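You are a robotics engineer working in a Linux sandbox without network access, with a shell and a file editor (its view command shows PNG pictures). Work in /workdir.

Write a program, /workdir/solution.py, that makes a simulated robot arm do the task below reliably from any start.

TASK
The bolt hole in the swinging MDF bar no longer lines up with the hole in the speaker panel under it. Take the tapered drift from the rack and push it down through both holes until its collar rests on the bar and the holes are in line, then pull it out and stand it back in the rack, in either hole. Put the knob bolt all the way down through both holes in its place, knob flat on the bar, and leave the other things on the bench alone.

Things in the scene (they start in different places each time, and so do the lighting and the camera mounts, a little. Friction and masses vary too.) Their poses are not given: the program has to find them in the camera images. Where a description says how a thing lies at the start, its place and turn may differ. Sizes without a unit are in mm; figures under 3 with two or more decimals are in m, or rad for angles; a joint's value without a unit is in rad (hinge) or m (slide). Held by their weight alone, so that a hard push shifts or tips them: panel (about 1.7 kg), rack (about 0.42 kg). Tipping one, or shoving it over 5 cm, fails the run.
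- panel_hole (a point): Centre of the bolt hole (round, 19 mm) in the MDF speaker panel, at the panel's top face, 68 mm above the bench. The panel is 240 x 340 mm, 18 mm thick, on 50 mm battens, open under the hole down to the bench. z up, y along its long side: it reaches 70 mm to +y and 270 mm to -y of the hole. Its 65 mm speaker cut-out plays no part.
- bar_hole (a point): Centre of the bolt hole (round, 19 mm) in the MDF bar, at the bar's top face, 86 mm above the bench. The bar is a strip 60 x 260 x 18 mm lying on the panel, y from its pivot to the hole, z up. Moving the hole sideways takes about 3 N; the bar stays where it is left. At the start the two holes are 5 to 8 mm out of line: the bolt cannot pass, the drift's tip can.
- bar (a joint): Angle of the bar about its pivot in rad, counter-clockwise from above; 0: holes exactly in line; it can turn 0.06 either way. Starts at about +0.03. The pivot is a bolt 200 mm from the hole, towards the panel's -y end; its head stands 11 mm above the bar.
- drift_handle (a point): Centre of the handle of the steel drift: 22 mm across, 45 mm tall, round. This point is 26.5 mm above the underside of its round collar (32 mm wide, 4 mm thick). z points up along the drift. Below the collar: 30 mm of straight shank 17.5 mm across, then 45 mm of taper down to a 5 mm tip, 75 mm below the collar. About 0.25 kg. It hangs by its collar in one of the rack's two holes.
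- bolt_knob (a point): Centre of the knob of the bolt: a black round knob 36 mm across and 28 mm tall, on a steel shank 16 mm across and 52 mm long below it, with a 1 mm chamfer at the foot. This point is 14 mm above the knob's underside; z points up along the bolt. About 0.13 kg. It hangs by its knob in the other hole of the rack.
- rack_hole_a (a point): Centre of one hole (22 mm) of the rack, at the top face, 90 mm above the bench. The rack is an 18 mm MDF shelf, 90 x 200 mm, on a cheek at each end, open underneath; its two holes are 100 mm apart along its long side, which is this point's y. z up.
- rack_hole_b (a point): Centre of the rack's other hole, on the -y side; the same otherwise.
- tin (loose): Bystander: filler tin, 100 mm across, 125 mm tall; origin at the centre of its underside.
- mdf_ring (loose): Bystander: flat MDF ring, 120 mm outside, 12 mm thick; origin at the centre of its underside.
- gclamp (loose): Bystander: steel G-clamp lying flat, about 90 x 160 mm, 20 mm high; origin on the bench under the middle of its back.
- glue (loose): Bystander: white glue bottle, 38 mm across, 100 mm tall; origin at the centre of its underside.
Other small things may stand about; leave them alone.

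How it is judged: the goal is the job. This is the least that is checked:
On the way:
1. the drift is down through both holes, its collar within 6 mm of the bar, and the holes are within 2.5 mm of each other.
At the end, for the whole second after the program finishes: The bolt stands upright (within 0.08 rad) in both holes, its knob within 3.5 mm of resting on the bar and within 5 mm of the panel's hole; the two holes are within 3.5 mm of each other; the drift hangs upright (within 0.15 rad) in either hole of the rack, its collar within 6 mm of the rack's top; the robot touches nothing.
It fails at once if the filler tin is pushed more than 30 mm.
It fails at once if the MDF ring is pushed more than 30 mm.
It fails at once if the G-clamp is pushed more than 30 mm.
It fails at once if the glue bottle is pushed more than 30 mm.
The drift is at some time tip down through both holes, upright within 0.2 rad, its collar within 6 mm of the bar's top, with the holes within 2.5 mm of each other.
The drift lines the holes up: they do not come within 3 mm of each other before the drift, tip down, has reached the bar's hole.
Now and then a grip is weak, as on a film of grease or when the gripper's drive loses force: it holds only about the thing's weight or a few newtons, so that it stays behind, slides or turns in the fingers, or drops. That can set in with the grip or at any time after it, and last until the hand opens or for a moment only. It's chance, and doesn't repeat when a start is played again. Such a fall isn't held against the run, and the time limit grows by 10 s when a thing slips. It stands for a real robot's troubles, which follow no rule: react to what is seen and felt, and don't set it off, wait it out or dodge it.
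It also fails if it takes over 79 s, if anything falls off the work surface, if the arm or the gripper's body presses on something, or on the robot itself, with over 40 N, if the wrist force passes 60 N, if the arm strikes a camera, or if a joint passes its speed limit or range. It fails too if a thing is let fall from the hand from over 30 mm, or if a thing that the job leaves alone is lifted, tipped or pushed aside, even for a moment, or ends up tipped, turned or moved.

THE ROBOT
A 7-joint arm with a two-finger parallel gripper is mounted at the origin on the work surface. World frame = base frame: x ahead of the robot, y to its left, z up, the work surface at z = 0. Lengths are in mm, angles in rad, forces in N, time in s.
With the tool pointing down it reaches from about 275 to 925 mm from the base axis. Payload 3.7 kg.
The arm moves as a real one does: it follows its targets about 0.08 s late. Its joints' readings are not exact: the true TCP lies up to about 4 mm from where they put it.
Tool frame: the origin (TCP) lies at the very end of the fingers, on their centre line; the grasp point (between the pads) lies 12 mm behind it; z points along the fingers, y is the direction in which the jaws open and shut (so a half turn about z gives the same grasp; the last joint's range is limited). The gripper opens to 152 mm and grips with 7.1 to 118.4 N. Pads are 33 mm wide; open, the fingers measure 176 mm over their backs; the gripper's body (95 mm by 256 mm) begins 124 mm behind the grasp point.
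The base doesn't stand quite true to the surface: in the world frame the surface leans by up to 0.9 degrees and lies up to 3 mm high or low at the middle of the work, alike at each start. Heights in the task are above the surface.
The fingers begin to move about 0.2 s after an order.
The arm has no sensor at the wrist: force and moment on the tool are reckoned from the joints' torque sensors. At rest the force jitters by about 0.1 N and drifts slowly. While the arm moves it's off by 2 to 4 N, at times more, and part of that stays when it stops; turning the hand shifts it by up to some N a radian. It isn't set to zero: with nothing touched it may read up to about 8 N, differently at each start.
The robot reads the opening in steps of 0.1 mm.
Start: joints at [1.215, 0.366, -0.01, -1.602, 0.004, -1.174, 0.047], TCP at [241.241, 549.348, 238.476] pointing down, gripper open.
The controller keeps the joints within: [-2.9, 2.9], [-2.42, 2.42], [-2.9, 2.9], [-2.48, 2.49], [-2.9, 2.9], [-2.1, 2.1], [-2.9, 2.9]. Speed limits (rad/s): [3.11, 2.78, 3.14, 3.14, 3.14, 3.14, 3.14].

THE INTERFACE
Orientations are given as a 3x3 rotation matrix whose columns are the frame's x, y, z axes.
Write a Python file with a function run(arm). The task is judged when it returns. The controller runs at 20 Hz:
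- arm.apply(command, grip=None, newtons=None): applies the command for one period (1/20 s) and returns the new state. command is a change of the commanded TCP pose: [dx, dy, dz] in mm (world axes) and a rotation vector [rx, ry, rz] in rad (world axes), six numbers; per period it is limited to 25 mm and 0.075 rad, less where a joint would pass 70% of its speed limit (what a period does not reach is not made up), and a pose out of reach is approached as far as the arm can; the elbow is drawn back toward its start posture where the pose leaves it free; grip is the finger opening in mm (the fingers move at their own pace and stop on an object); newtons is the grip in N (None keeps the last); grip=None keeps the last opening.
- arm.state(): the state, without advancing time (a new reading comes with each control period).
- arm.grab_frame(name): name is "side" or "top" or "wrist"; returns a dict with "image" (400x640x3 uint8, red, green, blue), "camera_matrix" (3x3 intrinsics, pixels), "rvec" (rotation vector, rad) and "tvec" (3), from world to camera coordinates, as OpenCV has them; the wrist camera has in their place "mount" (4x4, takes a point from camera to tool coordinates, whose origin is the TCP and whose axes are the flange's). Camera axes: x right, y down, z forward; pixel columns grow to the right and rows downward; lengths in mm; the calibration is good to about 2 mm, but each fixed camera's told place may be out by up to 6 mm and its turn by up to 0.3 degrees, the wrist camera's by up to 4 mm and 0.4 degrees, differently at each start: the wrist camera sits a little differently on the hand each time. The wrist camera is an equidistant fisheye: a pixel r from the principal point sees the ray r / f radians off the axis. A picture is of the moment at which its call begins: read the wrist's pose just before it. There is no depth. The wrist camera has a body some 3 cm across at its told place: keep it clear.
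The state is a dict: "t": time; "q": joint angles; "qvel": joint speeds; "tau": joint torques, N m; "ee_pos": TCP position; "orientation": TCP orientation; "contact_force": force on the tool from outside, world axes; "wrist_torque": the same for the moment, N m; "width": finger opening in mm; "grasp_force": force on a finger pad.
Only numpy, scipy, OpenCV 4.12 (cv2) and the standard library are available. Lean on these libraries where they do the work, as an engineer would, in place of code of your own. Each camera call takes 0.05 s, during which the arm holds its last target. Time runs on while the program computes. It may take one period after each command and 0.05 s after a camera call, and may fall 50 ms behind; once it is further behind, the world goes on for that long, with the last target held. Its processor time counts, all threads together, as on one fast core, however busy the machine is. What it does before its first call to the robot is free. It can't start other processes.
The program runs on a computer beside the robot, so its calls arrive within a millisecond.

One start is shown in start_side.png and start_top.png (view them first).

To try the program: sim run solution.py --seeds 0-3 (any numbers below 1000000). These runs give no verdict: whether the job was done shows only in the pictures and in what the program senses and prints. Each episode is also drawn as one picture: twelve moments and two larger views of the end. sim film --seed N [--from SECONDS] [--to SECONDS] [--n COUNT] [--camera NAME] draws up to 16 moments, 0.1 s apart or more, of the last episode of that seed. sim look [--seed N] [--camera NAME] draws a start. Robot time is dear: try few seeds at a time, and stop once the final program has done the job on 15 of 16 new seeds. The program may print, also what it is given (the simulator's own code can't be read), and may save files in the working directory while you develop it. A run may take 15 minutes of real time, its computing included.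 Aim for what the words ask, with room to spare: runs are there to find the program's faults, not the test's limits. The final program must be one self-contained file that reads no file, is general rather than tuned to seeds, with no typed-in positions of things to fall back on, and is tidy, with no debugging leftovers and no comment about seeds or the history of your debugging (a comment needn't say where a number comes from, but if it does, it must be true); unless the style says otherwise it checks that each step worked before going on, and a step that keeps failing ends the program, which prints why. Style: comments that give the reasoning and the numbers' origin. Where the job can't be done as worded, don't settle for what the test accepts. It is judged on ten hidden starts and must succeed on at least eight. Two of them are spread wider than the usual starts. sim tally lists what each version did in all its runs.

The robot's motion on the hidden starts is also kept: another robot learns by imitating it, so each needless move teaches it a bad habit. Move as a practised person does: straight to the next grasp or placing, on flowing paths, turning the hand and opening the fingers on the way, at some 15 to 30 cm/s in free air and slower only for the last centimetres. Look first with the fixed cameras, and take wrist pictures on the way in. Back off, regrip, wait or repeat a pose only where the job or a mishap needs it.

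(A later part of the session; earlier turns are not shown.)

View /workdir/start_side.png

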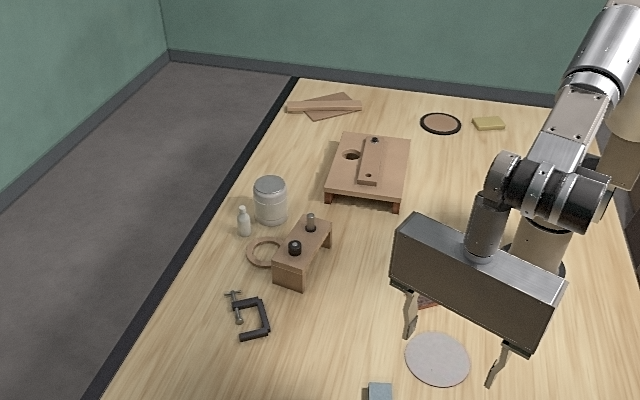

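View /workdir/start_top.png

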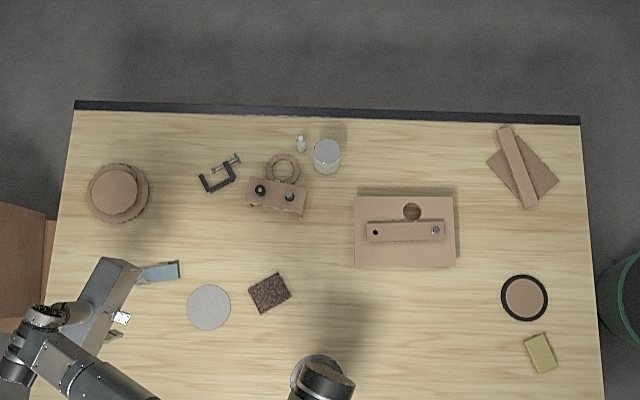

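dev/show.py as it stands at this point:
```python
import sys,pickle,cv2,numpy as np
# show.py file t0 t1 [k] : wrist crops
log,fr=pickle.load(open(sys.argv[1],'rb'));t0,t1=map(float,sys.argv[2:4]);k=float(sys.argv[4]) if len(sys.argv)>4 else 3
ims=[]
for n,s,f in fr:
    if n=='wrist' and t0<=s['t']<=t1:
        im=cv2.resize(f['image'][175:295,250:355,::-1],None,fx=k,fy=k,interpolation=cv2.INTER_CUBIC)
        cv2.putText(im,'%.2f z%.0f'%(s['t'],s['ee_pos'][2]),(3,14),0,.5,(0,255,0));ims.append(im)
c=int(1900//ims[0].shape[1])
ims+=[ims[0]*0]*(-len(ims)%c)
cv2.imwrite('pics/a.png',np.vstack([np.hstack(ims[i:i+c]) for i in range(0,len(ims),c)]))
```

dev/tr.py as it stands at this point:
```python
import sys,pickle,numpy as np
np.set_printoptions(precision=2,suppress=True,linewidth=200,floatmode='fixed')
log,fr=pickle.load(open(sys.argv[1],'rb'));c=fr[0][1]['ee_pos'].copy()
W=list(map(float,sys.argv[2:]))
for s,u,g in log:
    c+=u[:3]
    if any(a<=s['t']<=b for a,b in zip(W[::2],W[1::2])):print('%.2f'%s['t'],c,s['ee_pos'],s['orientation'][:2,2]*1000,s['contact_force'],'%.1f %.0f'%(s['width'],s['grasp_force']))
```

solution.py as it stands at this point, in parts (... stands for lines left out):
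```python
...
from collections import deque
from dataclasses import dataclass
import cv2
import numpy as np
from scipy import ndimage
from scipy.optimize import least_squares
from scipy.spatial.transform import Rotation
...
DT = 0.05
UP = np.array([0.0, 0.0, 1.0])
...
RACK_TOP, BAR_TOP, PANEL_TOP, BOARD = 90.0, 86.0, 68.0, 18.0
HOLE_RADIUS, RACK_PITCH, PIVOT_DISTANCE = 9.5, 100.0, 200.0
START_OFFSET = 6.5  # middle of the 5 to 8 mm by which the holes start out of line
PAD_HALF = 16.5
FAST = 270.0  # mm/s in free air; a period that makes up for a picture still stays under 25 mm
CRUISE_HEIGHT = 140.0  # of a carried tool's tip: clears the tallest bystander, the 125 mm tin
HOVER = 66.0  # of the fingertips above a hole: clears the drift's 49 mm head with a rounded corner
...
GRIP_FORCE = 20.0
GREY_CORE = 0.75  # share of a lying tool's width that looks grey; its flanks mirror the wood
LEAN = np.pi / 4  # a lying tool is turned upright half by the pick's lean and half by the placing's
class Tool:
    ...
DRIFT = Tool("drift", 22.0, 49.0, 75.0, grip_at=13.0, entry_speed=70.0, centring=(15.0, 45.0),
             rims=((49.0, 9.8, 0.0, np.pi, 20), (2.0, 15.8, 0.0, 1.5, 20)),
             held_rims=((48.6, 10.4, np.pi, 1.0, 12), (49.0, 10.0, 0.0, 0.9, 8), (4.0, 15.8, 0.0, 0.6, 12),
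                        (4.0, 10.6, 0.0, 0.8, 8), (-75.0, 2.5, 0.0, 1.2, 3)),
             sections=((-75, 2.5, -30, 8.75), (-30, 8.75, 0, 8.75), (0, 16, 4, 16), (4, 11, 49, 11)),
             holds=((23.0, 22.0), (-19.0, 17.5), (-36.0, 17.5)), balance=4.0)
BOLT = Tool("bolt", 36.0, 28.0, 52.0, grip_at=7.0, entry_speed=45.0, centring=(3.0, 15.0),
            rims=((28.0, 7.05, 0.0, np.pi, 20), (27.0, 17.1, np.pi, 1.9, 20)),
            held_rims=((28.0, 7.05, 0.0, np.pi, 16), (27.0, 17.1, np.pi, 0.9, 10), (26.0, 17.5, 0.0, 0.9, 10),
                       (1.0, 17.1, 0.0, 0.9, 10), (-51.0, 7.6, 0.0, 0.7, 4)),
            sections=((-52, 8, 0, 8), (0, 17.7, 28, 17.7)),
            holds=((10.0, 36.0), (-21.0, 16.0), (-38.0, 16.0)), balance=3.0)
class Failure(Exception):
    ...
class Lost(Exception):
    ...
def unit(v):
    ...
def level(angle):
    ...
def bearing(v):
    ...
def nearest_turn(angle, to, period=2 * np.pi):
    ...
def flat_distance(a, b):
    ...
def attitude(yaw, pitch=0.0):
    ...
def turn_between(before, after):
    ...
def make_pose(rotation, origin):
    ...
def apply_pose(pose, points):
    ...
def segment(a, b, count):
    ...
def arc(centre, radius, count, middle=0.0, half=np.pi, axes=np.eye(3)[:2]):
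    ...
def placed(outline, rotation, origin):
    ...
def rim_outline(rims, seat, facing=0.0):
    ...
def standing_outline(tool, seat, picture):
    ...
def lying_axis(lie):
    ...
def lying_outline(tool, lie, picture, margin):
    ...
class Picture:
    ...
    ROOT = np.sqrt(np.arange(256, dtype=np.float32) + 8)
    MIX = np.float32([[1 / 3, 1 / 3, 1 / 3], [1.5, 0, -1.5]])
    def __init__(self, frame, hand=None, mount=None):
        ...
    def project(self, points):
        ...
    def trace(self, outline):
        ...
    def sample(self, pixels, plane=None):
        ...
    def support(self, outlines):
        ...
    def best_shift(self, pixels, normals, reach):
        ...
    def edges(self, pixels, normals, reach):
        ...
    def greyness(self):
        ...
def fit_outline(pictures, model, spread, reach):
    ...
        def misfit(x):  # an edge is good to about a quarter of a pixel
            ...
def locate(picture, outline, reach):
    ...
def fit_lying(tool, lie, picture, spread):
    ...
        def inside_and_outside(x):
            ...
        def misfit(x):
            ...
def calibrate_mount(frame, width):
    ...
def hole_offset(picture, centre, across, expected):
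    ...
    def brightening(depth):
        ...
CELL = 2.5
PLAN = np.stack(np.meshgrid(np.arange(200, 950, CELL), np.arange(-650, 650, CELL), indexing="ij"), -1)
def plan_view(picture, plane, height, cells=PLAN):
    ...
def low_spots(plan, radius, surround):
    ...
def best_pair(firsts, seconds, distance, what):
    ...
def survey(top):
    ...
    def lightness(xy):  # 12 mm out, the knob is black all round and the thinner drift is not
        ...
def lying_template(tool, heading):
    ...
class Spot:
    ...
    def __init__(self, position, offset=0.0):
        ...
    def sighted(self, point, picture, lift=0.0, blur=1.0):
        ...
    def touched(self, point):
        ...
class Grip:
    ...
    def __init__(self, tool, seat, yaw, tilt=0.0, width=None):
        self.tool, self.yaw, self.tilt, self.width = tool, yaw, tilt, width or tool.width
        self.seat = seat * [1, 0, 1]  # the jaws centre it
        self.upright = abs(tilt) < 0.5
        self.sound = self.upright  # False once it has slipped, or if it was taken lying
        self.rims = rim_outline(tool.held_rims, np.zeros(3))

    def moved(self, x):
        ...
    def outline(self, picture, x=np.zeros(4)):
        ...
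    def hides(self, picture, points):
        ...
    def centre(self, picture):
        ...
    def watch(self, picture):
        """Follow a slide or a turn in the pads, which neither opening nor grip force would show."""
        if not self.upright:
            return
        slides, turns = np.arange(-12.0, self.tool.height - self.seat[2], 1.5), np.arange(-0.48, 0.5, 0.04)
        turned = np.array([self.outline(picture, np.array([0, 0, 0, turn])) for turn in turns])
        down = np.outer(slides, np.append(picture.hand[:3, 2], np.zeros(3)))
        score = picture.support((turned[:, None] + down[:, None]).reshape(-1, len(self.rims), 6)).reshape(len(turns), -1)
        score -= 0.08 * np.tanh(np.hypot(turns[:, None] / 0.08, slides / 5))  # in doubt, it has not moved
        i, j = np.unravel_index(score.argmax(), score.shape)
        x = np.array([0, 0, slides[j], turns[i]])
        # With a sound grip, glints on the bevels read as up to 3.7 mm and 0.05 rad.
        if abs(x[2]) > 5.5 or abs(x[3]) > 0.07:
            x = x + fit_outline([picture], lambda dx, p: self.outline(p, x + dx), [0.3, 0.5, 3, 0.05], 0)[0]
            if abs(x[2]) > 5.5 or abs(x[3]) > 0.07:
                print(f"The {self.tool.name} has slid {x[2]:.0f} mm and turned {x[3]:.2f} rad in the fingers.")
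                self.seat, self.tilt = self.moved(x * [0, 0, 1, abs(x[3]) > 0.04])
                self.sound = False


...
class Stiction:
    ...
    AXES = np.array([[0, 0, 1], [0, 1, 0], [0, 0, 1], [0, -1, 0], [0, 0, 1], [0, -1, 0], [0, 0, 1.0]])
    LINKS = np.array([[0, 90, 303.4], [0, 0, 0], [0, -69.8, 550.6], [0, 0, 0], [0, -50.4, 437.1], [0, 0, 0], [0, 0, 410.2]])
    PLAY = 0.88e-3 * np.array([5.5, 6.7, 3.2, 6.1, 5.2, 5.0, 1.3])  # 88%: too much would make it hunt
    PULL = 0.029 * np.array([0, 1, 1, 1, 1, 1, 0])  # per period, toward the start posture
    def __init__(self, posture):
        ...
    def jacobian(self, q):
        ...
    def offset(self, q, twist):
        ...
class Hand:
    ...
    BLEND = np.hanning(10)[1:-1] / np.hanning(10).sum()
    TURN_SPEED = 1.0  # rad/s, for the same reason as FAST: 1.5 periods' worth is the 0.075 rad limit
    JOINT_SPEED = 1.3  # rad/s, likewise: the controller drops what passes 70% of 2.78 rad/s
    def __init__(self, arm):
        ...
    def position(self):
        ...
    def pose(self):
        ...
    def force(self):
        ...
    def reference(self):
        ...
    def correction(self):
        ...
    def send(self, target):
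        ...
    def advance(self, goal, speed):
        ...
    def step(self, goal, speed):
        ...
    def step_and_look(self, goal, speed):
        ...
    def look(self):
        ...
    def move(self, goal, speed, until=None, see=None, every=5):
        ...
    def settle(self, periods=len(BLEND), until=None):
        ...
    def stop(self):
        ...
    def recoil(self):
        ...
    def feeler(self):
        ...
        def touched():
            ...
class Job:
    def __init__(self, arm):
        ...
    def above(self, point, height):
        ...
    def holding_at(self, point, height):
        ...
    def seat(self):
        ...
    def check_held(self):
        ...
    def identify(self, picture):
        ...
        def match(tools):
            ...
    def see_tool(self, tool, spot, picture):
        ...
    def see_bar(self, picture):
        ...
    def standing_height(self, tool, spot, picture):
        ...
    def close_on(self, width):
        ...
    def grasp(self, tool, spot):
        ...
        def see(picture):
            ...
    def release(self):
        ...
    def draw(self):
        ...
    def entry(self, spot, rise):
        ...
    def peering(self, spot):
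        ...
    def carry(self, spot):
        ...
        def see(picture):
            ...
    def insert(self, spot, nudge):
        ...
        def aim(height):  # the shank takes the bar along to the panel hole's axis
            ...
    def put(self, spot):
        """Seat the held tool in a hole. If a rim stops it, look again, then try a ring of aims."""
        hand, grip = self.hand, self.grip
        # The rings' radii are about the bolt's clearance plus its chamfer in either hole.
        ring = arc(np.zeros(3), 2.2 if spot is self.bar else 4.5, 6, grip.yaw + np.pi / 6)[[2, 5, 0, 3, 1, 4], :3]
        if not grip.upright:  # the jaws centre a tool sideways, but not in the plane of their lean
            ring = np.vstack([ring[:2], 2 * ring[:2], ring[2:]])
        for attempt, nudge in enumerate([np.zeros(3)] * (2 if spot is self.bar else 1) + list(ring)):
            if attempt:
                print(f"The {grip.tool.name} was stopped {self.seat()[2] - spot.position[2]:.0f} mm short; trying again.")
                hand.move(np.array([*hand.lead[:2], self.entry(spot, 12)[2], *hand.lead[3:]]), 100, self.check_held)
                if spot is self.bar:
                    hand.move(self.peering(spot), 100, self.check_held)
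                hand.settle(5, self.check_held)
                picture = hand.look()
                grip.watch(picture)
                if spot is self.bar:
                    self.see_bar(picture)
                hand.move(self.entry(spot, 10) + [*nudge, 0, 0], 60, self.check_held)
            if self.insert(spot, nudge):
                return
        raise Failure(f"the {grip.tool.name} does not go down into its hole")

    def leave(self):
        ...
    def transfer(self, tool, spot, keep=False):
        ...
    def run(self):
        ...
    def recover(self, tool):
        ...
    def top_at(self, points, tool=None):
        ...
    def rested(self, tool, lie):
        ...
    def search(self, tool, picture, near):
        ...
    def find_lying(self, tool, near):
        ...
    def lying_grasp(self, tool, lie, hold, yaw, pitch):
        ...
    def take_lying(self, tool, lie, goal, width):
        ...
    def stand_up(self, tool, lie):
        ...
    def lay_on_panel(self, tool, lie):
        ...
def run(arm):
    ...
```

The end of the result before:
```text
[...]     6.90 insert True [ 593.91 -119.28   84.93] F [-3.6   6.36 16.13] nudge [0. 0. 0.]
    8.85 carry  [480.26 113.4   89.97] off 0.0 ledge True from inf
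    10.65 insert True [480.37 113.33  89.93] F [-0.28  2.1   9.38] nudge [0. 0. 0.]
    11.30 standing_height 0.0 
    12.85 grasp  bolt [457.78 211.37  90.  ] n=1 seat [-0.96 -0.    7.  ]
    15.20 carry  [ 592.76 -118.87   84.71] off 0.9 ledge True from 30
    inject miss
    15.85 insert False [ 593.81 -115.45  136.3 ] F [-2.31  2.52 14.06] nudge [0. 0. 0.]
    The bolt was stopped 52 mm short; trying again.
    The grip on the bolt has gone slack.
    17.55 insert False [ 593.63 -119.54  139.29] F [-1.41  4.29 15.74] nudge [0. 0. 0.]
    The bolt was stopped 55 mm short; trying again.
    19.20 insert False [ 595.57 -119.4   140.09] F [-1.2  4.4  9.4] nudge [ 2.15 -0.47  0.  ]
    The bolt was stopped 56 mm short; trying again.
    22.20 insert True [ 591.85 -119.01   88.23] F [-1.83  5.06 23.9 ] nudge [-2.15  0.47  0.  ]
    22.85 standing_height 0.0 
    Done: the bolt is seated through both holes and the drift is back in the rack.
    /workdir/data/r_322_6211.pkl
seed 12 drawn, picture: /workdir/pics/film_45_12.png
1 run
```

```bash
cd /workdir && python3 dev/show.py data/r_322_6211.pkl 15.0 23.5 4; python3 dev/tr.py data/r_322_6211.pkl 15.6 22.4 | awk 'NR%2==0'
```

View /workdir/pics/a.png

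```text
15.65 [ 593.36 -117.79  142.95] [ 594.73 -116.43  147.79] [0.66 0.63] [ 0.01  3.64 -0.32] 35.6 20
15.75 [ 594.20 -116.08  137.53] [ 594.74 -115.66  143.30] [0.77 0.09] [-2.31  2.52 14.06] 35.6 20
15.90 [ 597.13 -115.48  151.71] [ 595.86 -115.09  144.97] [ 2.88 -0.31] [ 0.22  2.94 -2.30] 35.7 12
16.00 [ 596.70 -116.15  150.76] [ 595.49 -114.18  145.51] [2.02 0.97] [ 0.31  3.96 -0.20] 35.7 11
16.10 [ 595.74 -115.91  153.49] [ 593.67 -114.78  145.81] [-2.67  0.83] [ 0.64  2.25 -0.75] 35.7 11
16.20 [ 590.46 -114.39  157.20] [ 592.48 -114.72  150.45] [-4.75  0.88] [ 3.80  1.77 -1.41] 35.6 20
16.30 [ 583.54 -110.45  161.85] [ 590.19 -113.94  157.92] [-3.41  0.82] [ 2.39  3.03 -3.68] 35.6 20
16.40 [ 580.18 -109.32  166.36] [ 587.07 -113.51  166.13] [ 2.01 -0.22] [ 0.60  3.39 -2.50] 35.6 20
16.50 [ 578.71 -112.41  168.06] [ 582.75 -112.98  170.72] [ 3.72 -0.23] [ 1.08  3.44 -1.58] 35.6 20
16.65 [ 580.69 -113.21  166.88] [ 580.92 -112.86  171.32] [ 2.98 -0.28] [ 1.98  3.05 -1.68] 35.6 20
16.75 [ 587.97 -114.46  163.36] [ 581.19 -111.71  170.27] [ 1.17 -0.43] [ 1.74  3.67 -0.01] 35.6 20
16.85 [ 591.25 -117.12  162.20] [ 583.11 -110.80  165.69] [-2.69  0.81] [-0.51  3.56 -1.27] 35.6 20
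16.95 [ 591.94 -118.75  158.34] [ 588.00 -114.01  162.33] [-0.12  0.15] [ 1.22  3.10 -0.97] 35.6 20
17.05 [ 593.64 -119.59  154.56] [ 590.18 -117.07  157.99] [-0.83 -0.09] [ 0.63  2.31 -0.62] 35.6 20
17.15 [ 592.78 -119.79  150.05] [ 592.54 -118.73  153.98] [-1.20 -0.03] [ 1.35  2.18 -1.71] 35.6 20
17.25 [ 589.70 -119.44  145.46] [ 593.91 -119.38  150.44] [-1.55  0.24] [-0.25  3.75 -2.77] 35.6 20
17.35 [ 590.63 -119.47  143.74] [ 595.17 -119.80  148.25] [ 0.51 -0.20] [ 1.05  4.20 -1.53] 35.6 20
17.45 [ 591.61 -119.55  141.50] [ 594.56 -119.74  146.29] [ 1.04 -0.51] [-1.41  4.29 15.74] 35.6 20
17.60 [ 596.12 -120.24  154.59] [ 594.57 -119.05  148.31] [1.95 0.69] [1.51 3.42 0.20] 35.6 20
17.70 [ 595.11 -120.13  153.54] [ 594.35 -119.78  149.48] [ 1.84 -0.44] [ 0.98  1.93 -1.93] 35.6 20
17.80 [ 593.60 -119.51  156.59] [ 592.75 -119.45  150.01] [-1.98  0.11] [ 0.89  3.22 -4.18] 35.6 20
17.90 [ 583.77 -116.17  158.65] [ 590.68 -118.62  154.52] [-3.66  0.56] [ 1.69  2.39 -3.98] 35.6 20
18.00 [ 580.69 -113.76  164.68] [ 588.21 -118.57  162.56] [ 0.14 -0.51] [ 1.75  1.37 -2.17] 35.6 20
18.10 [ 578.55 -113.77  167.49] [ 583.75 -118.12  169.05] [ 3.24 -0.92] [-0.33  2.44 -1.99] 35.6 20
18.25 [ 578.85 -115.98  168.11] [ 580.22 -117.54  171.34] [ 3.16 -0.45] [ 0.95  3.97 -2.97] 35.6 20
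18.35 [ 582.65 -119.63  163.60] [ 580.14 -117.51  171.29] [ 3.03 -0.43] [ 1.49  3.82 -1.57] 35.6 20
18.45 [ 589.46 -119.59  163.90] [ 580.39 -116.60  167.98] [-1.92  0.70] [-0.45  2.18 -2.09] 35.6 20
18.55 [ 590.65 -120.29  161.04] [ 585.41 -115.52  164.75] [-0.84  0.47] [ 1.30  1.62 -0.50] 35.6 20
18.65 [ 592.64 -120.86  157.70] [ 589.03 -115.78  161.22] [-0.59  0.35] [ 1.53  2.71 -1.81] 35.6 20
18.75 [ 595.40 -121.03  154.38] [ 592.19 -117.55  157.57] [-0.90  0.10] [ 1.46  3.82 -1.40] 35.6 20
18.85 [ 595.05 -120.51  150.50] [ 595.24 -118.92  153.91] [-0.78 -0.04] [ 1.41  3.60 -0.19] 35.6 20
18.95 [ 591.07 -119.64  145.32] [ 596.59 -119.40  150.83] [-0.68  0.13] [ 1.38  3.48 -0.77] 35.6 20
19.05 [ 592.44 -119.66  143.69] [ 596.85 -119.64  148.30] [0.20 0.09] [ 0.79  3.12 -1.78] 35.6 20
19.15 [ 599.18 -120.39  157.28] [ 596.59 -119.75  146.83] [ 0.46 -0.15] [ 0.84  6.88 16.66] 35.6 20
19.30 [ 597.13 -120.07  154.18] [ 597.41 -119.83  149.89] [ 3.09 -0.54] [ 0.50  4.06 -1.59] 35.6 20
19.40 [ 596.02 -119.85  154.96] [ 596.58 -119.69  150.03] [ 1.04 -0.25] [ 2.19  3.87 -2.04] 35.6 20
19.50 [ 587.35 -117.05  156.00] [ 594.42 -119.13  152.35] [-2.13  0.26] [ 1.49  3.80 -4.31] 35.6 20
19.60 [ 582.99 -115.26  162.53] [ 590.84 -118.94  158.46] [-2.04 -0.35] [ 2.20  3.61 -2.21] 35.6 20
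19.70 [ 579.60 -115.41  166.83] [ 585.20 -118.28  165.60] [-0.19 -0.62] [ 1.47  2.68 -2.15] 35.6 20
19.80 [ 578.86 -114.94  168.32] [ 581.81 -117.31  170.41] [ 2.60 -0.55] [ 1.23  3.60 -1.71] 35.6 20
19.95 [ 580.16 -116.47  166.65] [ 580.48 -115.74  170.92] [ 2.01 -0.34] [ 0.79  3.54 -2.35] 35.6 20
20.05 [ 586.69 -118.87  163.14] [ 580.24 -115.74  169.80] [ 0.13 -0.15] [ 0.50  3.05 -0.60] 35.6 20
20.15 [ 590.27 -120.01  162.26] [ 581.74 -116.00  165.54] [-3.09 -0.01] [ 0.24  3.48 -1.16] 35.6 20
20.25 [ 590.39 -119.84  158.41] [ 586.67 -116.79  162.57] [ 0.18 -0.91] [ 3.09  3.26 -0.33] 35.6 20
20.35 [ 591.72 -120.03  154.64] [ 588.28 -117.77  158.33] [-0.65 -1.11] [ 0.32  2.74 -1.29] 35.6 20
20.45 [ 590.74 -119.52  149.96] [ 590.30 -118.32  154.21] [-1.35 -0.30] [ 1.30  2.37 -0.81] 35.6 20
20.55 [ 587.79 -119.16  145.58] [ 591.78 -118.50  150.45] [-1.81  0.36] [ 0.88  5.18 -2.63] 35.6 20
20.65 [ 588.70 -119.10  143.84] [ 593.33 -119.14  148.37] [0.78 0.13] [ 1.02  4.09 -1.52] 35.6 20
20.75 [ 589.37 -118.97  141.59] [ 592.37 -119.04  145.83] [1.05 0.26] [ 1.43  3.06 -1.70] 35.6 20
20.85 [ 590.79 -119.21  138.72] [ 591.89 -118.77  143.02] [0.83 0.52] [ 0.85  2.52 -1.09] 35.6 20
20.95 [ 591.09 -119.34  135.21] [ 592.47 -118.80  139.40] [0.95 0.69] [ 1.18  2.52 -0.74] 35.6 20
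21.05 [ 591.40 -119.39  131.50] [ 592.13 -118.81  135.16] [0.12 0.81] [ 0.36  2.24 -1.38] 35.6 20
21.15 [ 592.01 -119.45  128.13] [ 592.08 -118.79  131.27] [-0.34  0.89] [ 1.89  1.70 -1.84] 35.6 20
21.25 [ 592.01 -119.52  125.26] [ 592.46 -118.84  127.87] [-0.34  0.72] [ 0.13  3.82 -1.50] 35.6 20
21.35 [ 592.04 -119.25  122.50] [ 592.34 -119.25  125.07] [-0.49 -0.26] [ 2.12  3.67 -0.10] 35.6 20
21.45 [ 592.16 -119.20  119.25] [ 592.41 -119.11  122.40] [-0.12 -0.32] [ 0.45  2.82 -0.94] 35.6 20
21.55 [ 592.07 -119.18  115.37] [ 592.58 -118.95  119.10] [ 0.26 -0.36] [ 1.39  2.83 -1.37] 35.6 20
21.65 [ 592.06 -119.16  111.18] [ 592.48 -118.79  115.06] [ 0.11 -0.39] [0.69 2.16 0.03] 35.6 20
21.75 [ 592.16 -119.19  106.98] [ 592.42 -118.74  110.75] [-0.17 -0.37] [ 0.29  3.98 -1.91] 35.6 20
21.85 [ 592.18 -118.95  102.84] [ 592.40 -119.27  106.47] [-0.28 -0.43] [ 0.92  3.50 -1.43] 35.6 20
21.95 [ 592.25 -118.67   99.00] [ 592.34 -119.32  102.36] [-0.40 -0.51] [ 2.09  3.19 -0.77] 35.6 20
22.05 [ 592.28 -118.75   95.86] [ 592.34 -119.19   98.69] [-0.50 -0.54] [ 1.24  3.29 -1.90] 35.6 20
22.15 [ 592.27 -118.89   93.63] [ 592.40 -119.13   95.79] [-0.53 -0.61] [1.72 3.33 3.48] 35.6 20
22.25 [ 598.18 -120.11  106.37] [ 592.81 -119.22   95.18] [-0.03 -0.78] [-1.59  5.57 25.64] 35.6 20
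22.35 [ 595.55 -119.80  102.25] [ 593.26 -119.26   96.48] [ 2.23 -1.02] [-0.17  4.08 -1.05] 35.6 20
```

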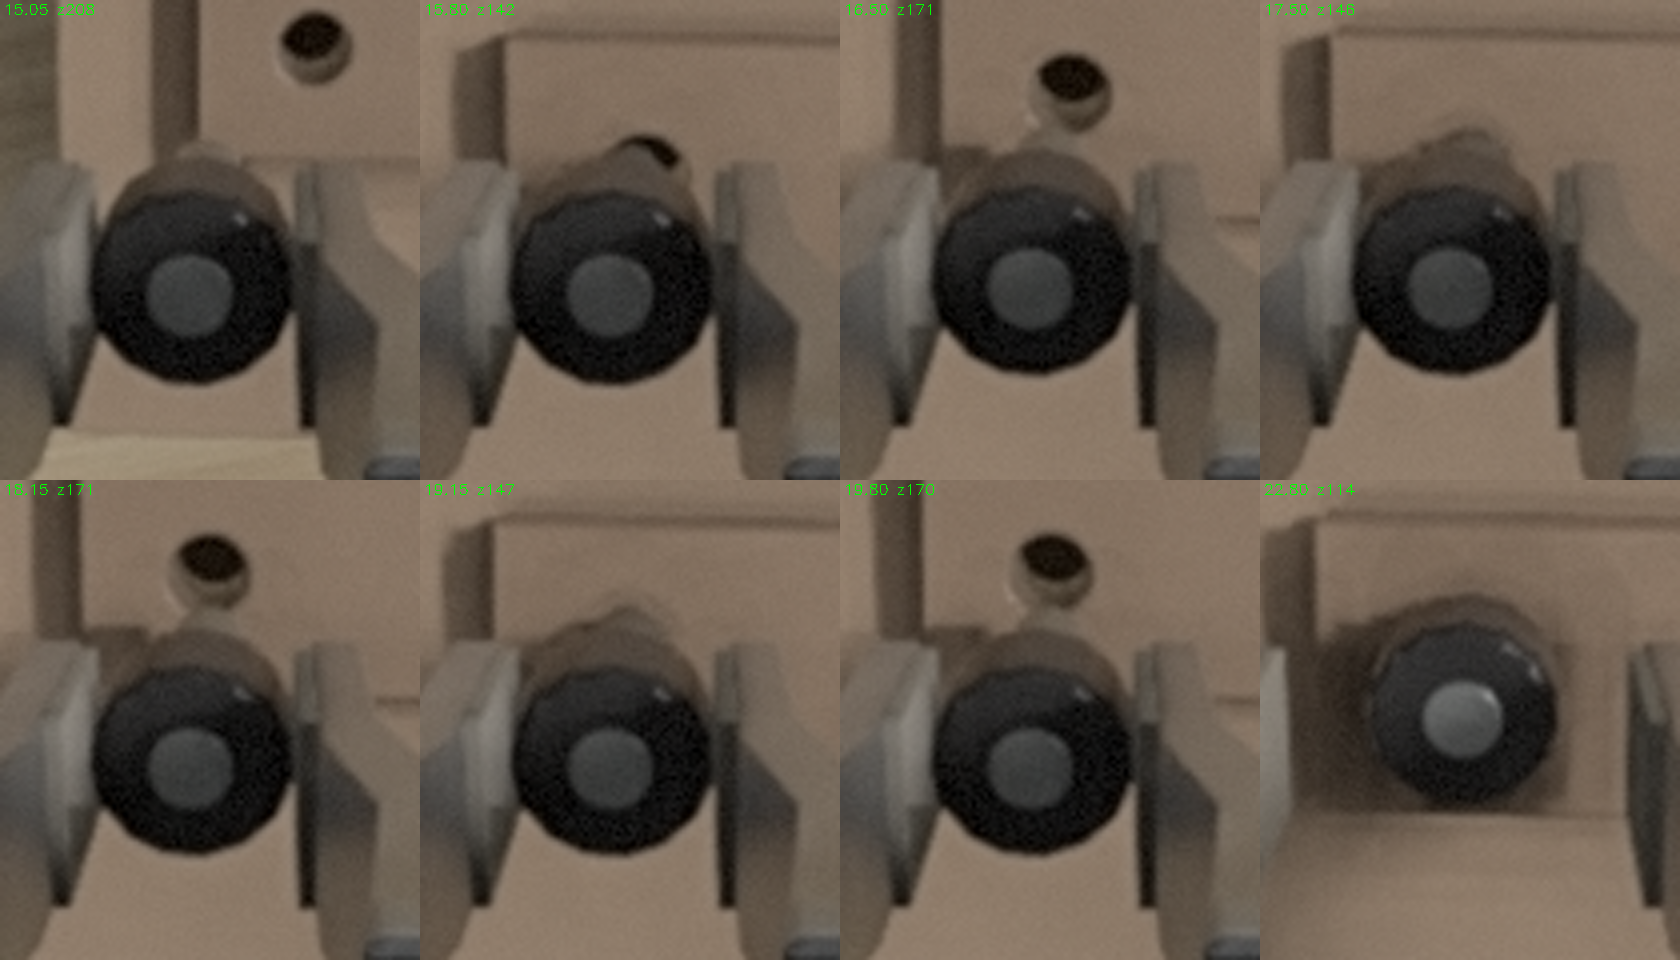

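```bash
cd /workdir && cat > dev/t_w.py <<'E'
import sys,pickle,numpy as np
sys.path.insert(0,'.')
from solution import *
np.set_printoptions(precision=3,suppress=True)
def go(pk,tool,seat,t0,t1):
    log,fr=pickle.load(open(pk,'rb'))
    mount=calibrate_mount(fr[0][2],fr[0][1]['width'])
    for n,s,f in fr:
        if n=='wrist' and t0<s['t']<t1:
            p=Picture(f,make_pose(s['orientation'],s['ee_pos']),mount)
            self=Grip(tool,np.array(seat),0);self.seat=np.array(seat)
            slides, turns = np.arange(-12.0, self.tool.height - self.seat[2], 1.5), np.arange(-0.48, 0.5, 0.04)
            turned = np.array([self.outline(p, np.array([0, 0, 0, turn])) for turn in turns])
            down = np.outer(slides, np.append(p.hand[:3, 2], np.zeros(3)))
            score = p.support((turned[:, None] + down[:, None]).reshape(-1, len(self.rims), 6)).reshape(len(turns), -1)
            score -= 0.08 * np.tanh(np.hypot(turns[:, None] / 0.08, slides / 5))
            i, j = np.unravel_index(score.argmax(), score.shape)
            x = np.array([0, 0, slides[j], turns[i]])
            dx,q=fit_outline([p], lambda dx, p: self.outline(p, x + dx), [0.3, 0.5, 3, 0.05], 0)
            print('%.2f'%s['t'],x[2:],x+dx,'%.2f'%q)
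go('data/r_322_6211.pkl',BOLT,[-.96,0,7.],12.7,20)
go('data/r_322_6211.pkl',DRIFT,[.16,-.06,13.77],3.,9)
E
python3 dev/t_w.py
```

```text
12.80 [ 0. -0.] [-0.415 -0.051  1.068  0.001] 0.46
13.15 [ 0. -0.] [-0.58  -0.158  1.356  0.007] 0.51
13.70 [ 0. -0.] [-0.524 -0.191  1.642  0.009] 0.51
14.25 [ 0. -0.] [-0.651 -0.191  1.853  0.001] 0.43
14.55 [ 0. -0.] [-0.715 -0.136  1.931  0.008] 0.51
14.80 [ 0. -0.] [-0.573 -0.214  1.723 -0.002] 0.40
15.05 [ 0. -0.] [-0.665 -0.24   2.038  0.003] 0.46
15.80 [ 0. -0.] [-0.278  0.017  1.061  0.014] 0.47
16.50 [3.   0.04] [-0.455 -0.281  4.852  0.034] 0.49
17.50 [3.   0.04] [-0.296 -0.162  4.452  0.028] 0.46
18.15 [3.   0.04] [-0.588 -0.134  5.314  0.033] 0.52
19.15 [3.   0.04] [-0.446 -0.201  5.018  0.034] 0.46
19.80 [3.   0.04] [-0.557 -0.203  5.215  0.032] 0.47
3.05 [ 0.   -0.04] [ 0.099 -0.033 -0.344 -0.019] 0.49
3.40 [ 0. -0.] [ 0.09   0.016  0.262 -0.003] 0.59
3.95 [ 0. -0.] [-0.3   -0.052  1.133 -0.012] 0.68
4.25 [ 0. -0.] [-0.14  -0.035  0.891 -0.012] 0.63
4.55 [ 0. -0.] [-0.18  -0.078  1.172 -0.011] 0.57
4.80 [ 0. -0.] [-0.1   -0.181  1.206 -0.008] 0.68
5.05 [ 0. -0.] [-0.222 -0.062  1.345 -0.009] 0.62
6.95 [ 0. -0.] [ 0.238 -0.159 -0.593 -0.01 ] 0.48
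7.35 [ 0. -0.] [-0.141 -0.158  1.042 -0.006] 0.62
7.90 [ 0. -0.] [-0.101 -0.06   0.895 -0.009] 0.65
8.20 [ 0. -0.] [-0.114 -0.088  1.062 -0.007] 0.60
8.45 [ 0. -0.] [-0.151 -0.067  1.032 -0.007] 0.60
8.70 [ 0. -0.] [-0.261 -0.075  1.169 -0.011] 0.61
```

```bash
cd /workdir && python3 - <<'E'
s=open('solution.py').read()
def rep(a,b):
    global s
    assert s.count(a)==1,a
    s=s.replace(a,b)
rep("""        # With a sound grip, glints on the bevels read as up to 3.7 mm and 0.05 rad.
        if abs(x[2]) > 5.5 or abs(x[3]) > 0.07:
""","""        # Glints on the bevels can read as 3.7 mm and 0.05 rad, so it takes more than that to doubt
        # a sound grip. After that, small turns count too: 0.025 rad uses up the bolt's clearance.
        slide, turn = (5.5, 0.07) if self.sound else (3.0, 0.025)
        if abs(x[2]) > slide or abs(x[3]) > turn:
""")
rep("""            if abs(x[2]) > 5.5 or abs(x[3]) > 0.07:
""","""            if abs(x[2]) > slide or abs(x[3]) > turn:
""")
rep("abs(x[3]) > 0.04])","abs(x[3]) > turn / 2])")
rep("""        turned = np.array([self.outline(picture, np.array([0, 0, 0, turn])) for turn in turns])
""","""        turned = np.array([self.outline(picture, np.array([0, 0, 0, angle])) for angle in turns])
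""")
rep("""mm short; trying again.")
""","""mm short; trying again.")
                grip.sound = False  # the knock may have shifted it in the pads
""")
rep("# False once it has slipped, or if it was taken lying","# False after a slip or a knock, or if it was taken lying")
rep("""                hand.move(self.entry(spot, 10) + [*nudge, 0, 0], 60, self.check_held)
""","""                hand.move(self.entry(spot, 10) + [*nudge, 0, 0], 60, self.check_held)
                hand.settle(3, self.check_held)
""")
rep('"""Follow a slide or a turn in the pads, which neither opening nor grip force would show."""','"""Follow a slide or a turn in the pads, which need not show in opening or grip force."""')
open('solution.py','w').write(s)
E
python3 -m pyflakes solution.py 2>/dev/null; awk 'length>125' solution.py; sim run solution.py --seeds 100-103
```

```text
            return [ndimage.map_coordinates(plane, picture.project(lying_outline(tool, moved(x), picture, m)).T[::-1], float, 1)
        for point, every in ((start + 45 * heading, 9), (spot.position - 160 * heading, 9), (spot.position - 50 * heading, 4)):
            scores = np.array([cv2.filter2D(plan, -1, lying_template(tool, heading), borderType=cv2.BORDER_CONSTANT) * allowed
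        shape = np.array([[x, sign * y, z] for half, ys, z in parts for x in (-half, 0, half) for y in ys for sign in (-1, 1)])
seed 100: ran (22.65 s)
  peaks (forces smoothed over 0.04 s; joint_speed as a share of its limit): {'wrist_N': 32.6, 'joint_speed': 0.24}
  printed:
    The grip on the drift has gone slack.
    The bolt has slid -7 mm and turned 0.02 rad in the fingers.
    Done: the bolt is seated through both holes and the drift is back in the rack.
seed 101: ran (22.95 s)
  peaks (forces smoothed over 0.04 s; joint_speed as a share of its limit): {'wrist_N': 22.41, 'joint_speed': 0.21}
  printed:
    The bolt has slid 9 mm and turned 0.01 rad in the fingers.
    Done: the bolt is seated through both holes and the drift is back in the rack.
seed 102: ran (20.27 s, 0.07 s of it while the program computed)
  peaks (forces smoothed over 0.04 s; joint_speed as a share of its limit): {'wrist_N': 23.54, 'joint_speed': 0.23}
  printed:
    Done: the bolt is seated through both holes and the drift is back in the rack.
seed 103: ran (22.47 s, 0.07 s of it while the program computed)
  peaks (forces smoothed over 0.04 s; joint_speed as a share of its limit): {'wrist_N': 32.23, 'joint_speed': 0.27}
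  printed:
    Done: the bolt is seated through both holes and the drift is back in the rack.
seed 100 drawn, picture: /workdir/pics/film_49_100.png
seed 101 drawn, picture: /workdir/pics/film_49_101.png
seed 102 drawn, picture: /workdir/pics/film_49_102.png
seed 103 drawn, picture: /workdir/pics/film_49_103.png
4 run
```

```bash
cd /workdir && cat > dev/ends.py <<'E'
import sys,glob,os,cv2,numpy as np
ims=[]
for s in sys.argv[1:]:
    f=max(glob.glob(f'pics/film_*_{s}.png'),key=os.path.getmtime);im=cv2.imread(f)[675:]
    im=np.hstack([cv2.resize(im[170:300,210:390],None,fx=2.3,fy=2.3,interpolation=cv2.INTER_CUBIC)[:299],im[100:399,640:1160]])
    cv2.putText(im,s,(3,18),0,.7,(0,255,0),2);ims.append(im)
ims+=[ims[0]*0]*(len(ims)%2)
cv2.imwrite('pics/a.png',np.vstack([np.hstack(ims[i:i+2]) for i in range(0,len(ims),2)]))
E
python3 dev/ends.py 100 101 102 103
```

View /workdir/pics/a.png

View /workdir/pics/film_49_100.png

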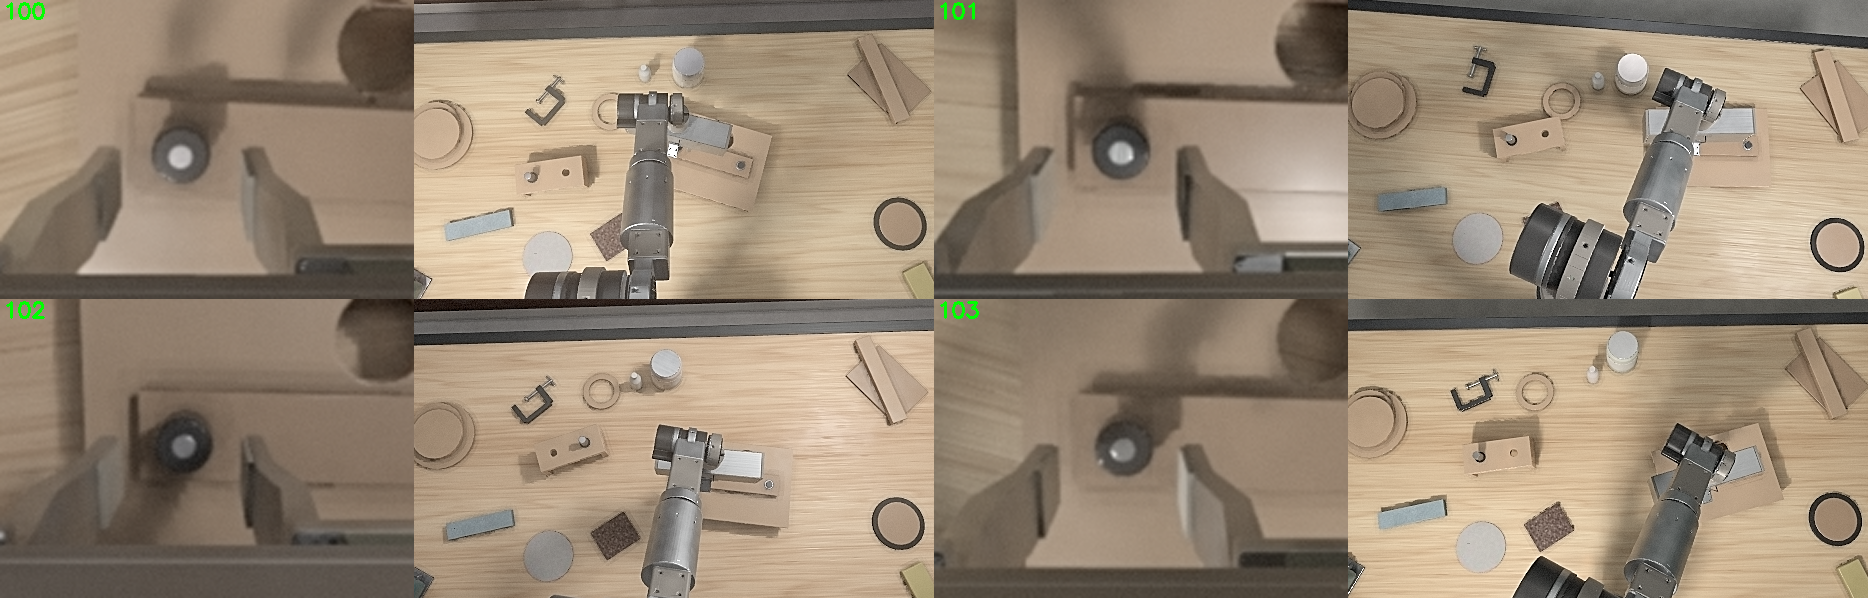

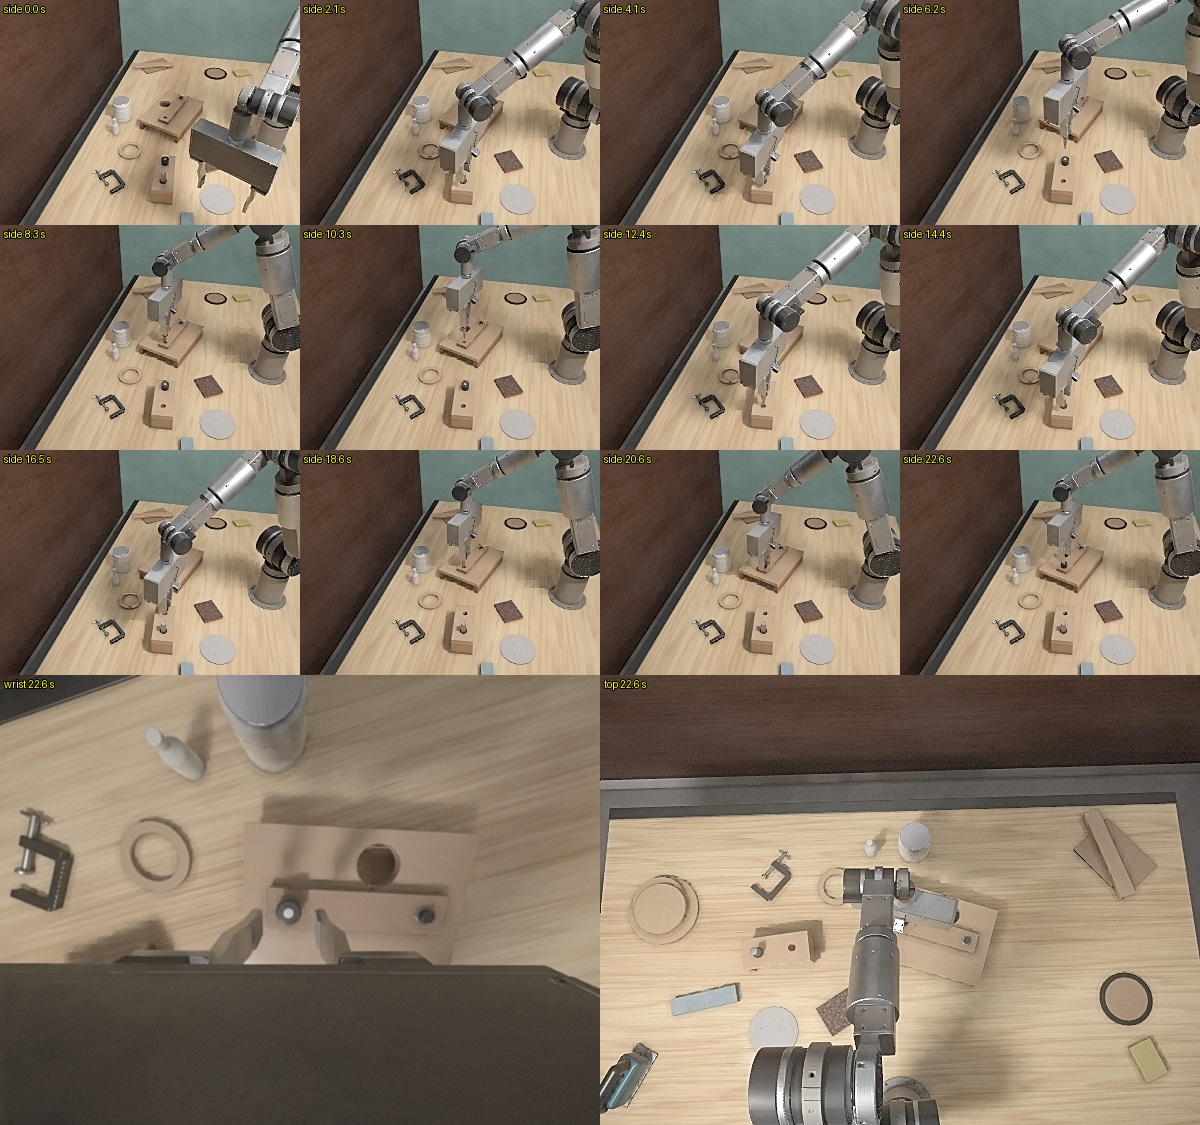

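```bash
cd /workdir && sim run solution.py --seeds 104-109 | grep -v drawn; python3 dev/ends.py 104 105 106 107 108 109
```

View /workdir/pics/a.png

```text
seed 104: ran (21.15 s)
  peaks (forces smoothed over 0.04 s; joint_speed as a share of its limit): {'wrist_N': 22.86, 'joint_speed': 0.2}
  printed:
    The drift has slid 7 mm and turned -0.01 rad in the fingers.
    Done: the bolt is seated through both holes and the drift is back in the rack.
seed 105: ran (19.1 s)
  peaks (forces smoothed over 0.04 s; joint_speed as a share of its limit): {'wrist_N': 25.39, 'joint_speed': 0.24}
  printed:
    Done: the bolt is seated through both holes and the drift is back in the rack.
seed 106: ran (21.7 s)
  peaks (forces smoothed over 0.04 s; joint_speed as a share of its limit): {'wrist_N': 29.19, 'joint_speed': 0.21}
  printed:
    The grip on the bolt has gone slack.
    Done: the bolt is seated through both holes and the drift is back in the rack.
seed 107: ran (19.05 s)
  peaks (forces smoothed over 0.04 s; joint_speed as a share of its limit): {'wrist_N': 27.76, 'joint_speed': 0.22}
  printed:
    Done: the bolt is seated through both holes and the drift is back in the rack.
seed 108: ran (20.85 s)
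  peaks (forces smoothed over 0.04 s; joint_speed as a share of its limit): {'wrist_N': 30.99, 'joint_speed': 0.25}
  printed:
    Done: the bolt is seated through both holes and the drift is back in the rack.
seed 109: ran (19.05 s)
  peaks (forces smoothed over 0.04 s; joint_speed as a share of its limit): {'wrist_N': 22.93, 'joint_speed': 0.27}
  printed:
    Done: the bolt is seated through both holes and the drift is back in the rack.
6 run
```

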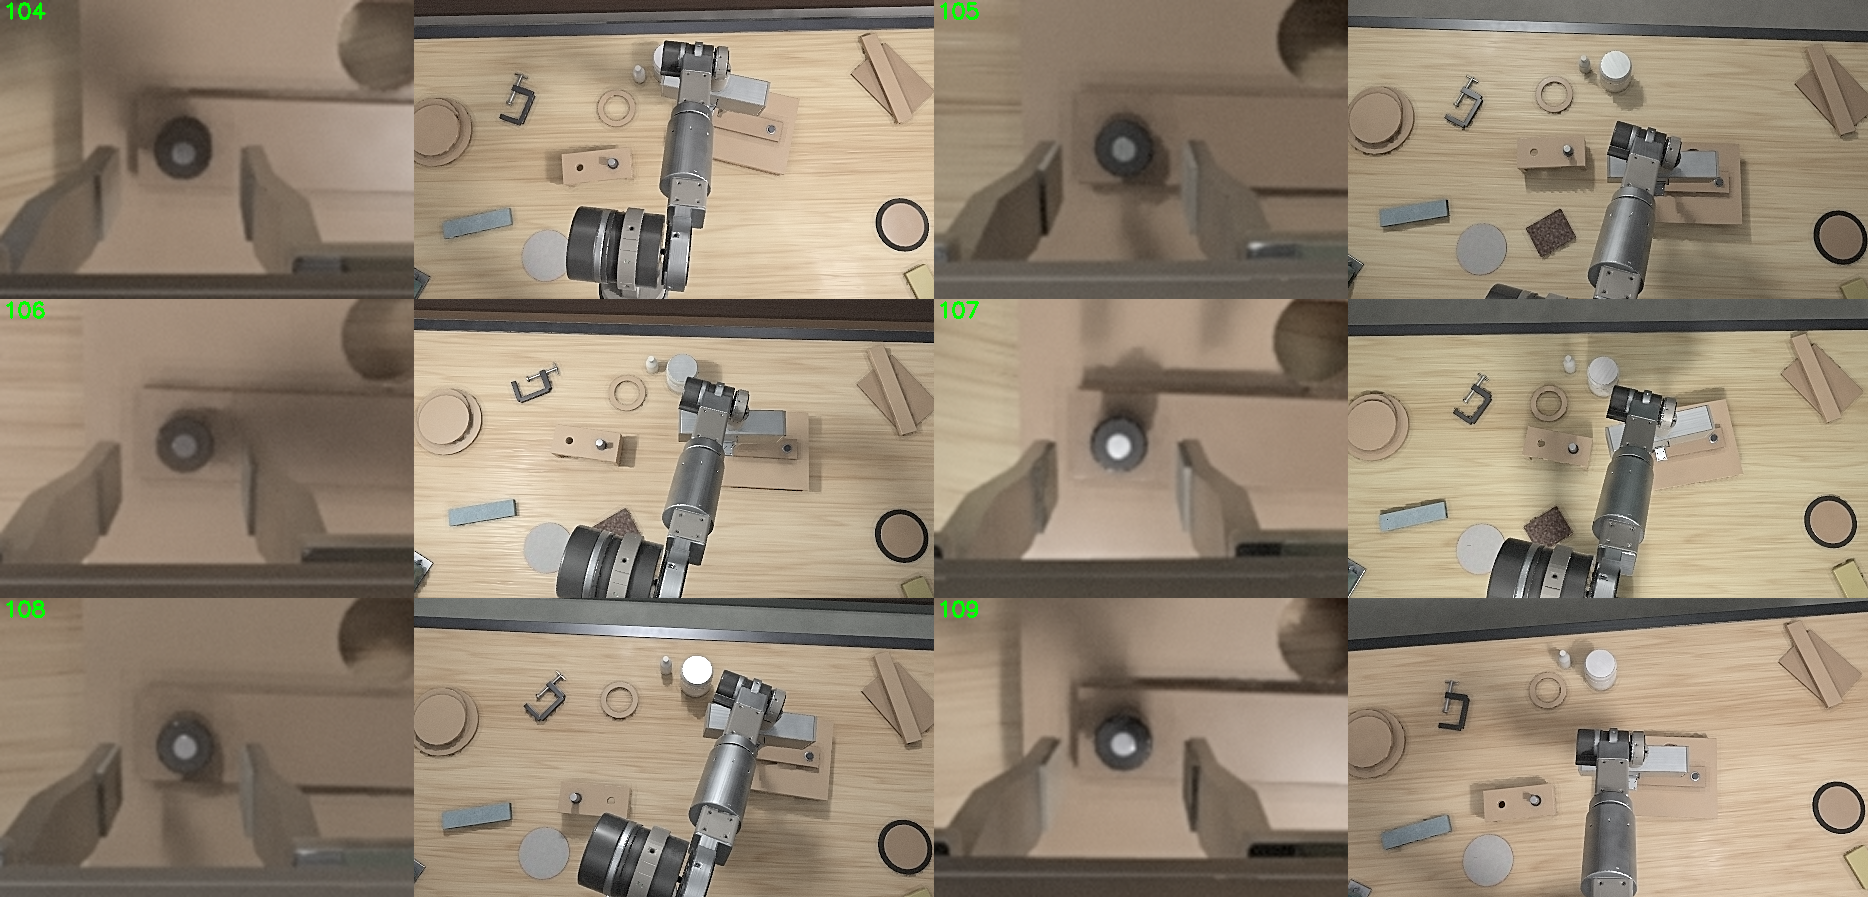

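```bash
cd /workdir && sim run solution.py --seeds 110-115 | grep -v drawn; python3 dev/ends.py 110 111 112 113 114 115; sim tally | tail -6
```

View /workdir/pics/a.png

```text
seed 110: ran (19.9 s)
  peaks (forces smoothed over 0.04 s; joint_speed as a share of its limit): {'wrist_N': 18.84, 'joint_speed': 0.2}
  printed:
    Done: the bolt is seated through both holes and the drift is back in the rack.
seed 111: ran (19.3 s)
  peaks (forces smoothed over 0.04 s; joint_speed as a share of its limit): {'wrist_N': 20.91, 'joint_speed': 0.2}
  printed:
    Done: the bolt is seated through both holes and the drift is back in the rack.
seed 112: ran (20.1 s)
  peaks (forces smoothed over 0.04 s; joint_speed as a share of its limit): {'wrist_N': 21.81, 'joint_speed': 0.2}
  printed:
    Done: the bolt is seated through both holes and the drift is back in the rack.
seed 113: ran (19.65 s)
  peaks (forces smoothed over 0.04 s; joint_speed as a share of its limit): {'wrist_N': 26.57, 'joint_speed': 0.24}
  printed:
    Done: the bolt is seated through both holes and the drift is back in the rack.
seed 114: ran (18.65 s)
  peaks (forces smoothed over 0.04 s; joint_speed as a share of its limit): {'wrist_N': 30.77, 'joint_speed': 0.27}
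  printed:
    Done: the bolt is seated through both holes and the drift is back in the rack.
seed 115: ran (21.95 s)
  peaks (forces smoothed over 0.04 s; joint_speed as a share of its limit): {'wrist_N': 32.07, 'joint_speed': 0.23}
  printed:
    The grip on the bolt has gone slack.
    Done: the bolt is seated through both holes and the drift is back in the rack.
6 run
version 9, dev/trial.py: 2 runs, on seeds 1-2; peak wrist force 44 N, highest fall 116 mm, largest shift of a thing to be left alone 0 mm
version 10, dev/trial.py: 2 runs, on seeds 0,4; peak wrist force 23 N, highest fall 112 mm, largest shift of a thing to be left alone 0 mm
version 11, dev/trial.py: 2 runs, on seeds 0,4; peak wrist force 28 N, highest fall 112 mm, largest shift of a thing to be left alone 0 mm
version 12, dev/trial.py: 1 runs, on seeds 12; peak wrist force 27 N, highest fall 0 mm, largest shift of a thing to be left alone 0 mm
version 13, dev/trial.py: 1 runs, on seeds 12; peak wrist force 23 N, highest fall 0 mm, largest shift of a thing to be left alone 0 mm
version 14, solution.py as it stands: 16 runs, on seeds 100-115; peak wrist force 33 N, highest fall 0 mm, largest shift of a thing to be left alone 0 mm
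```

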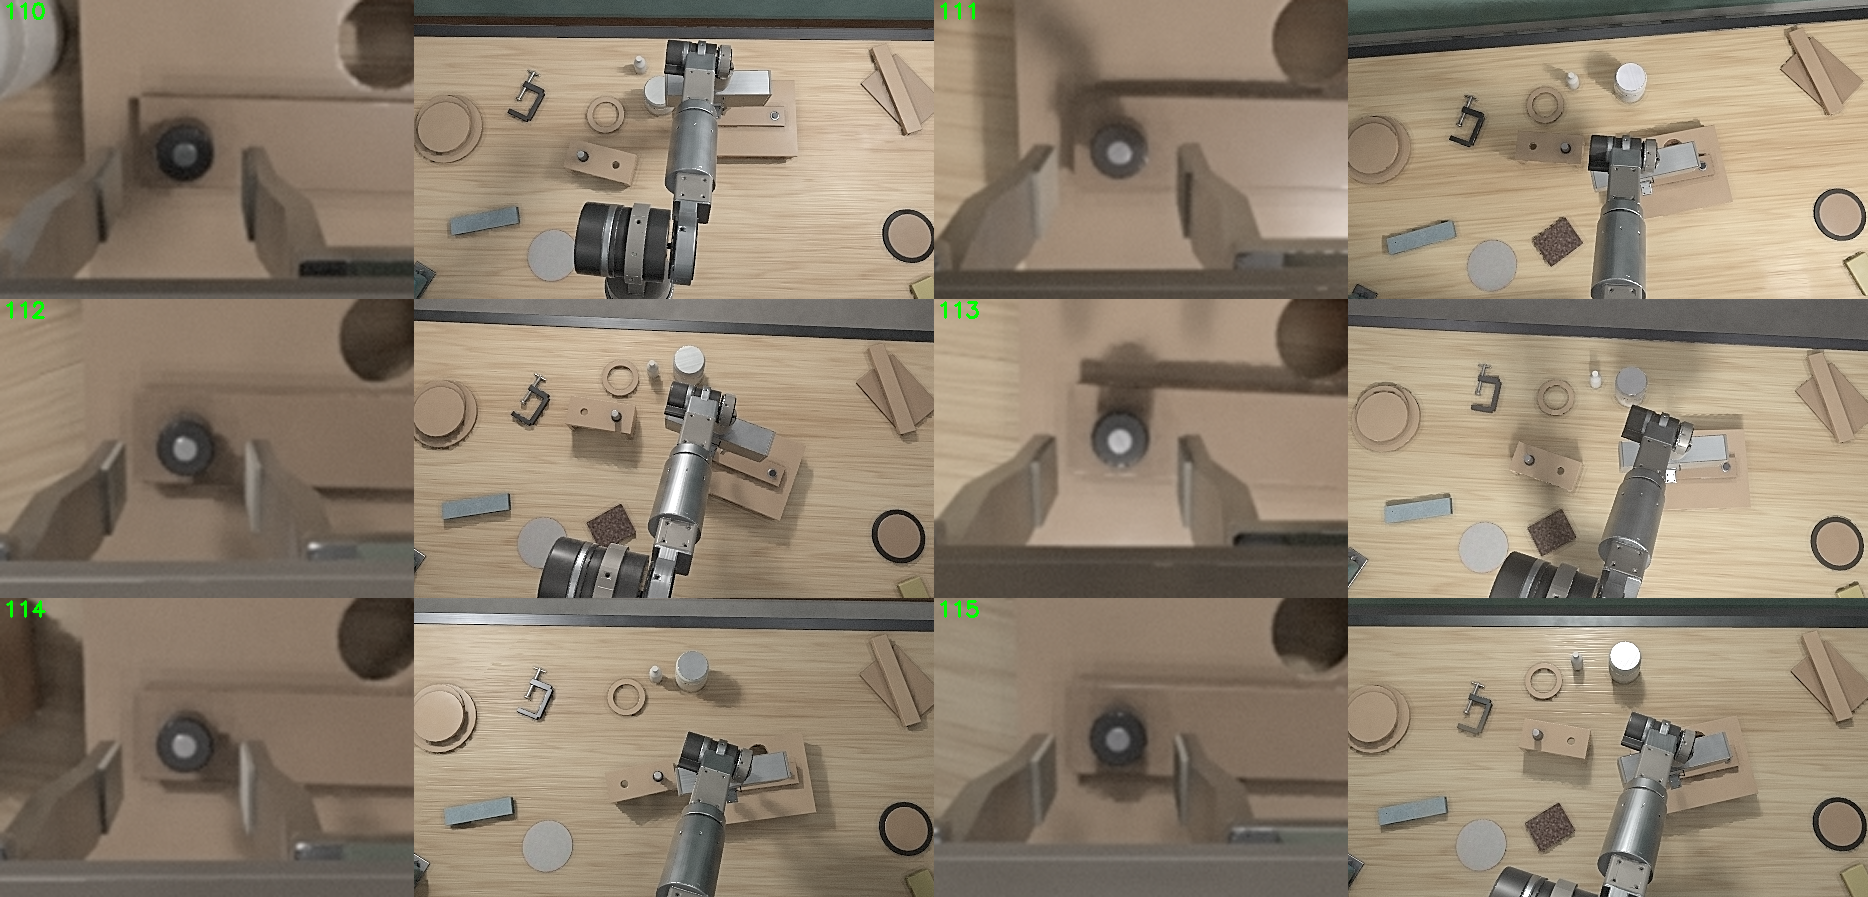

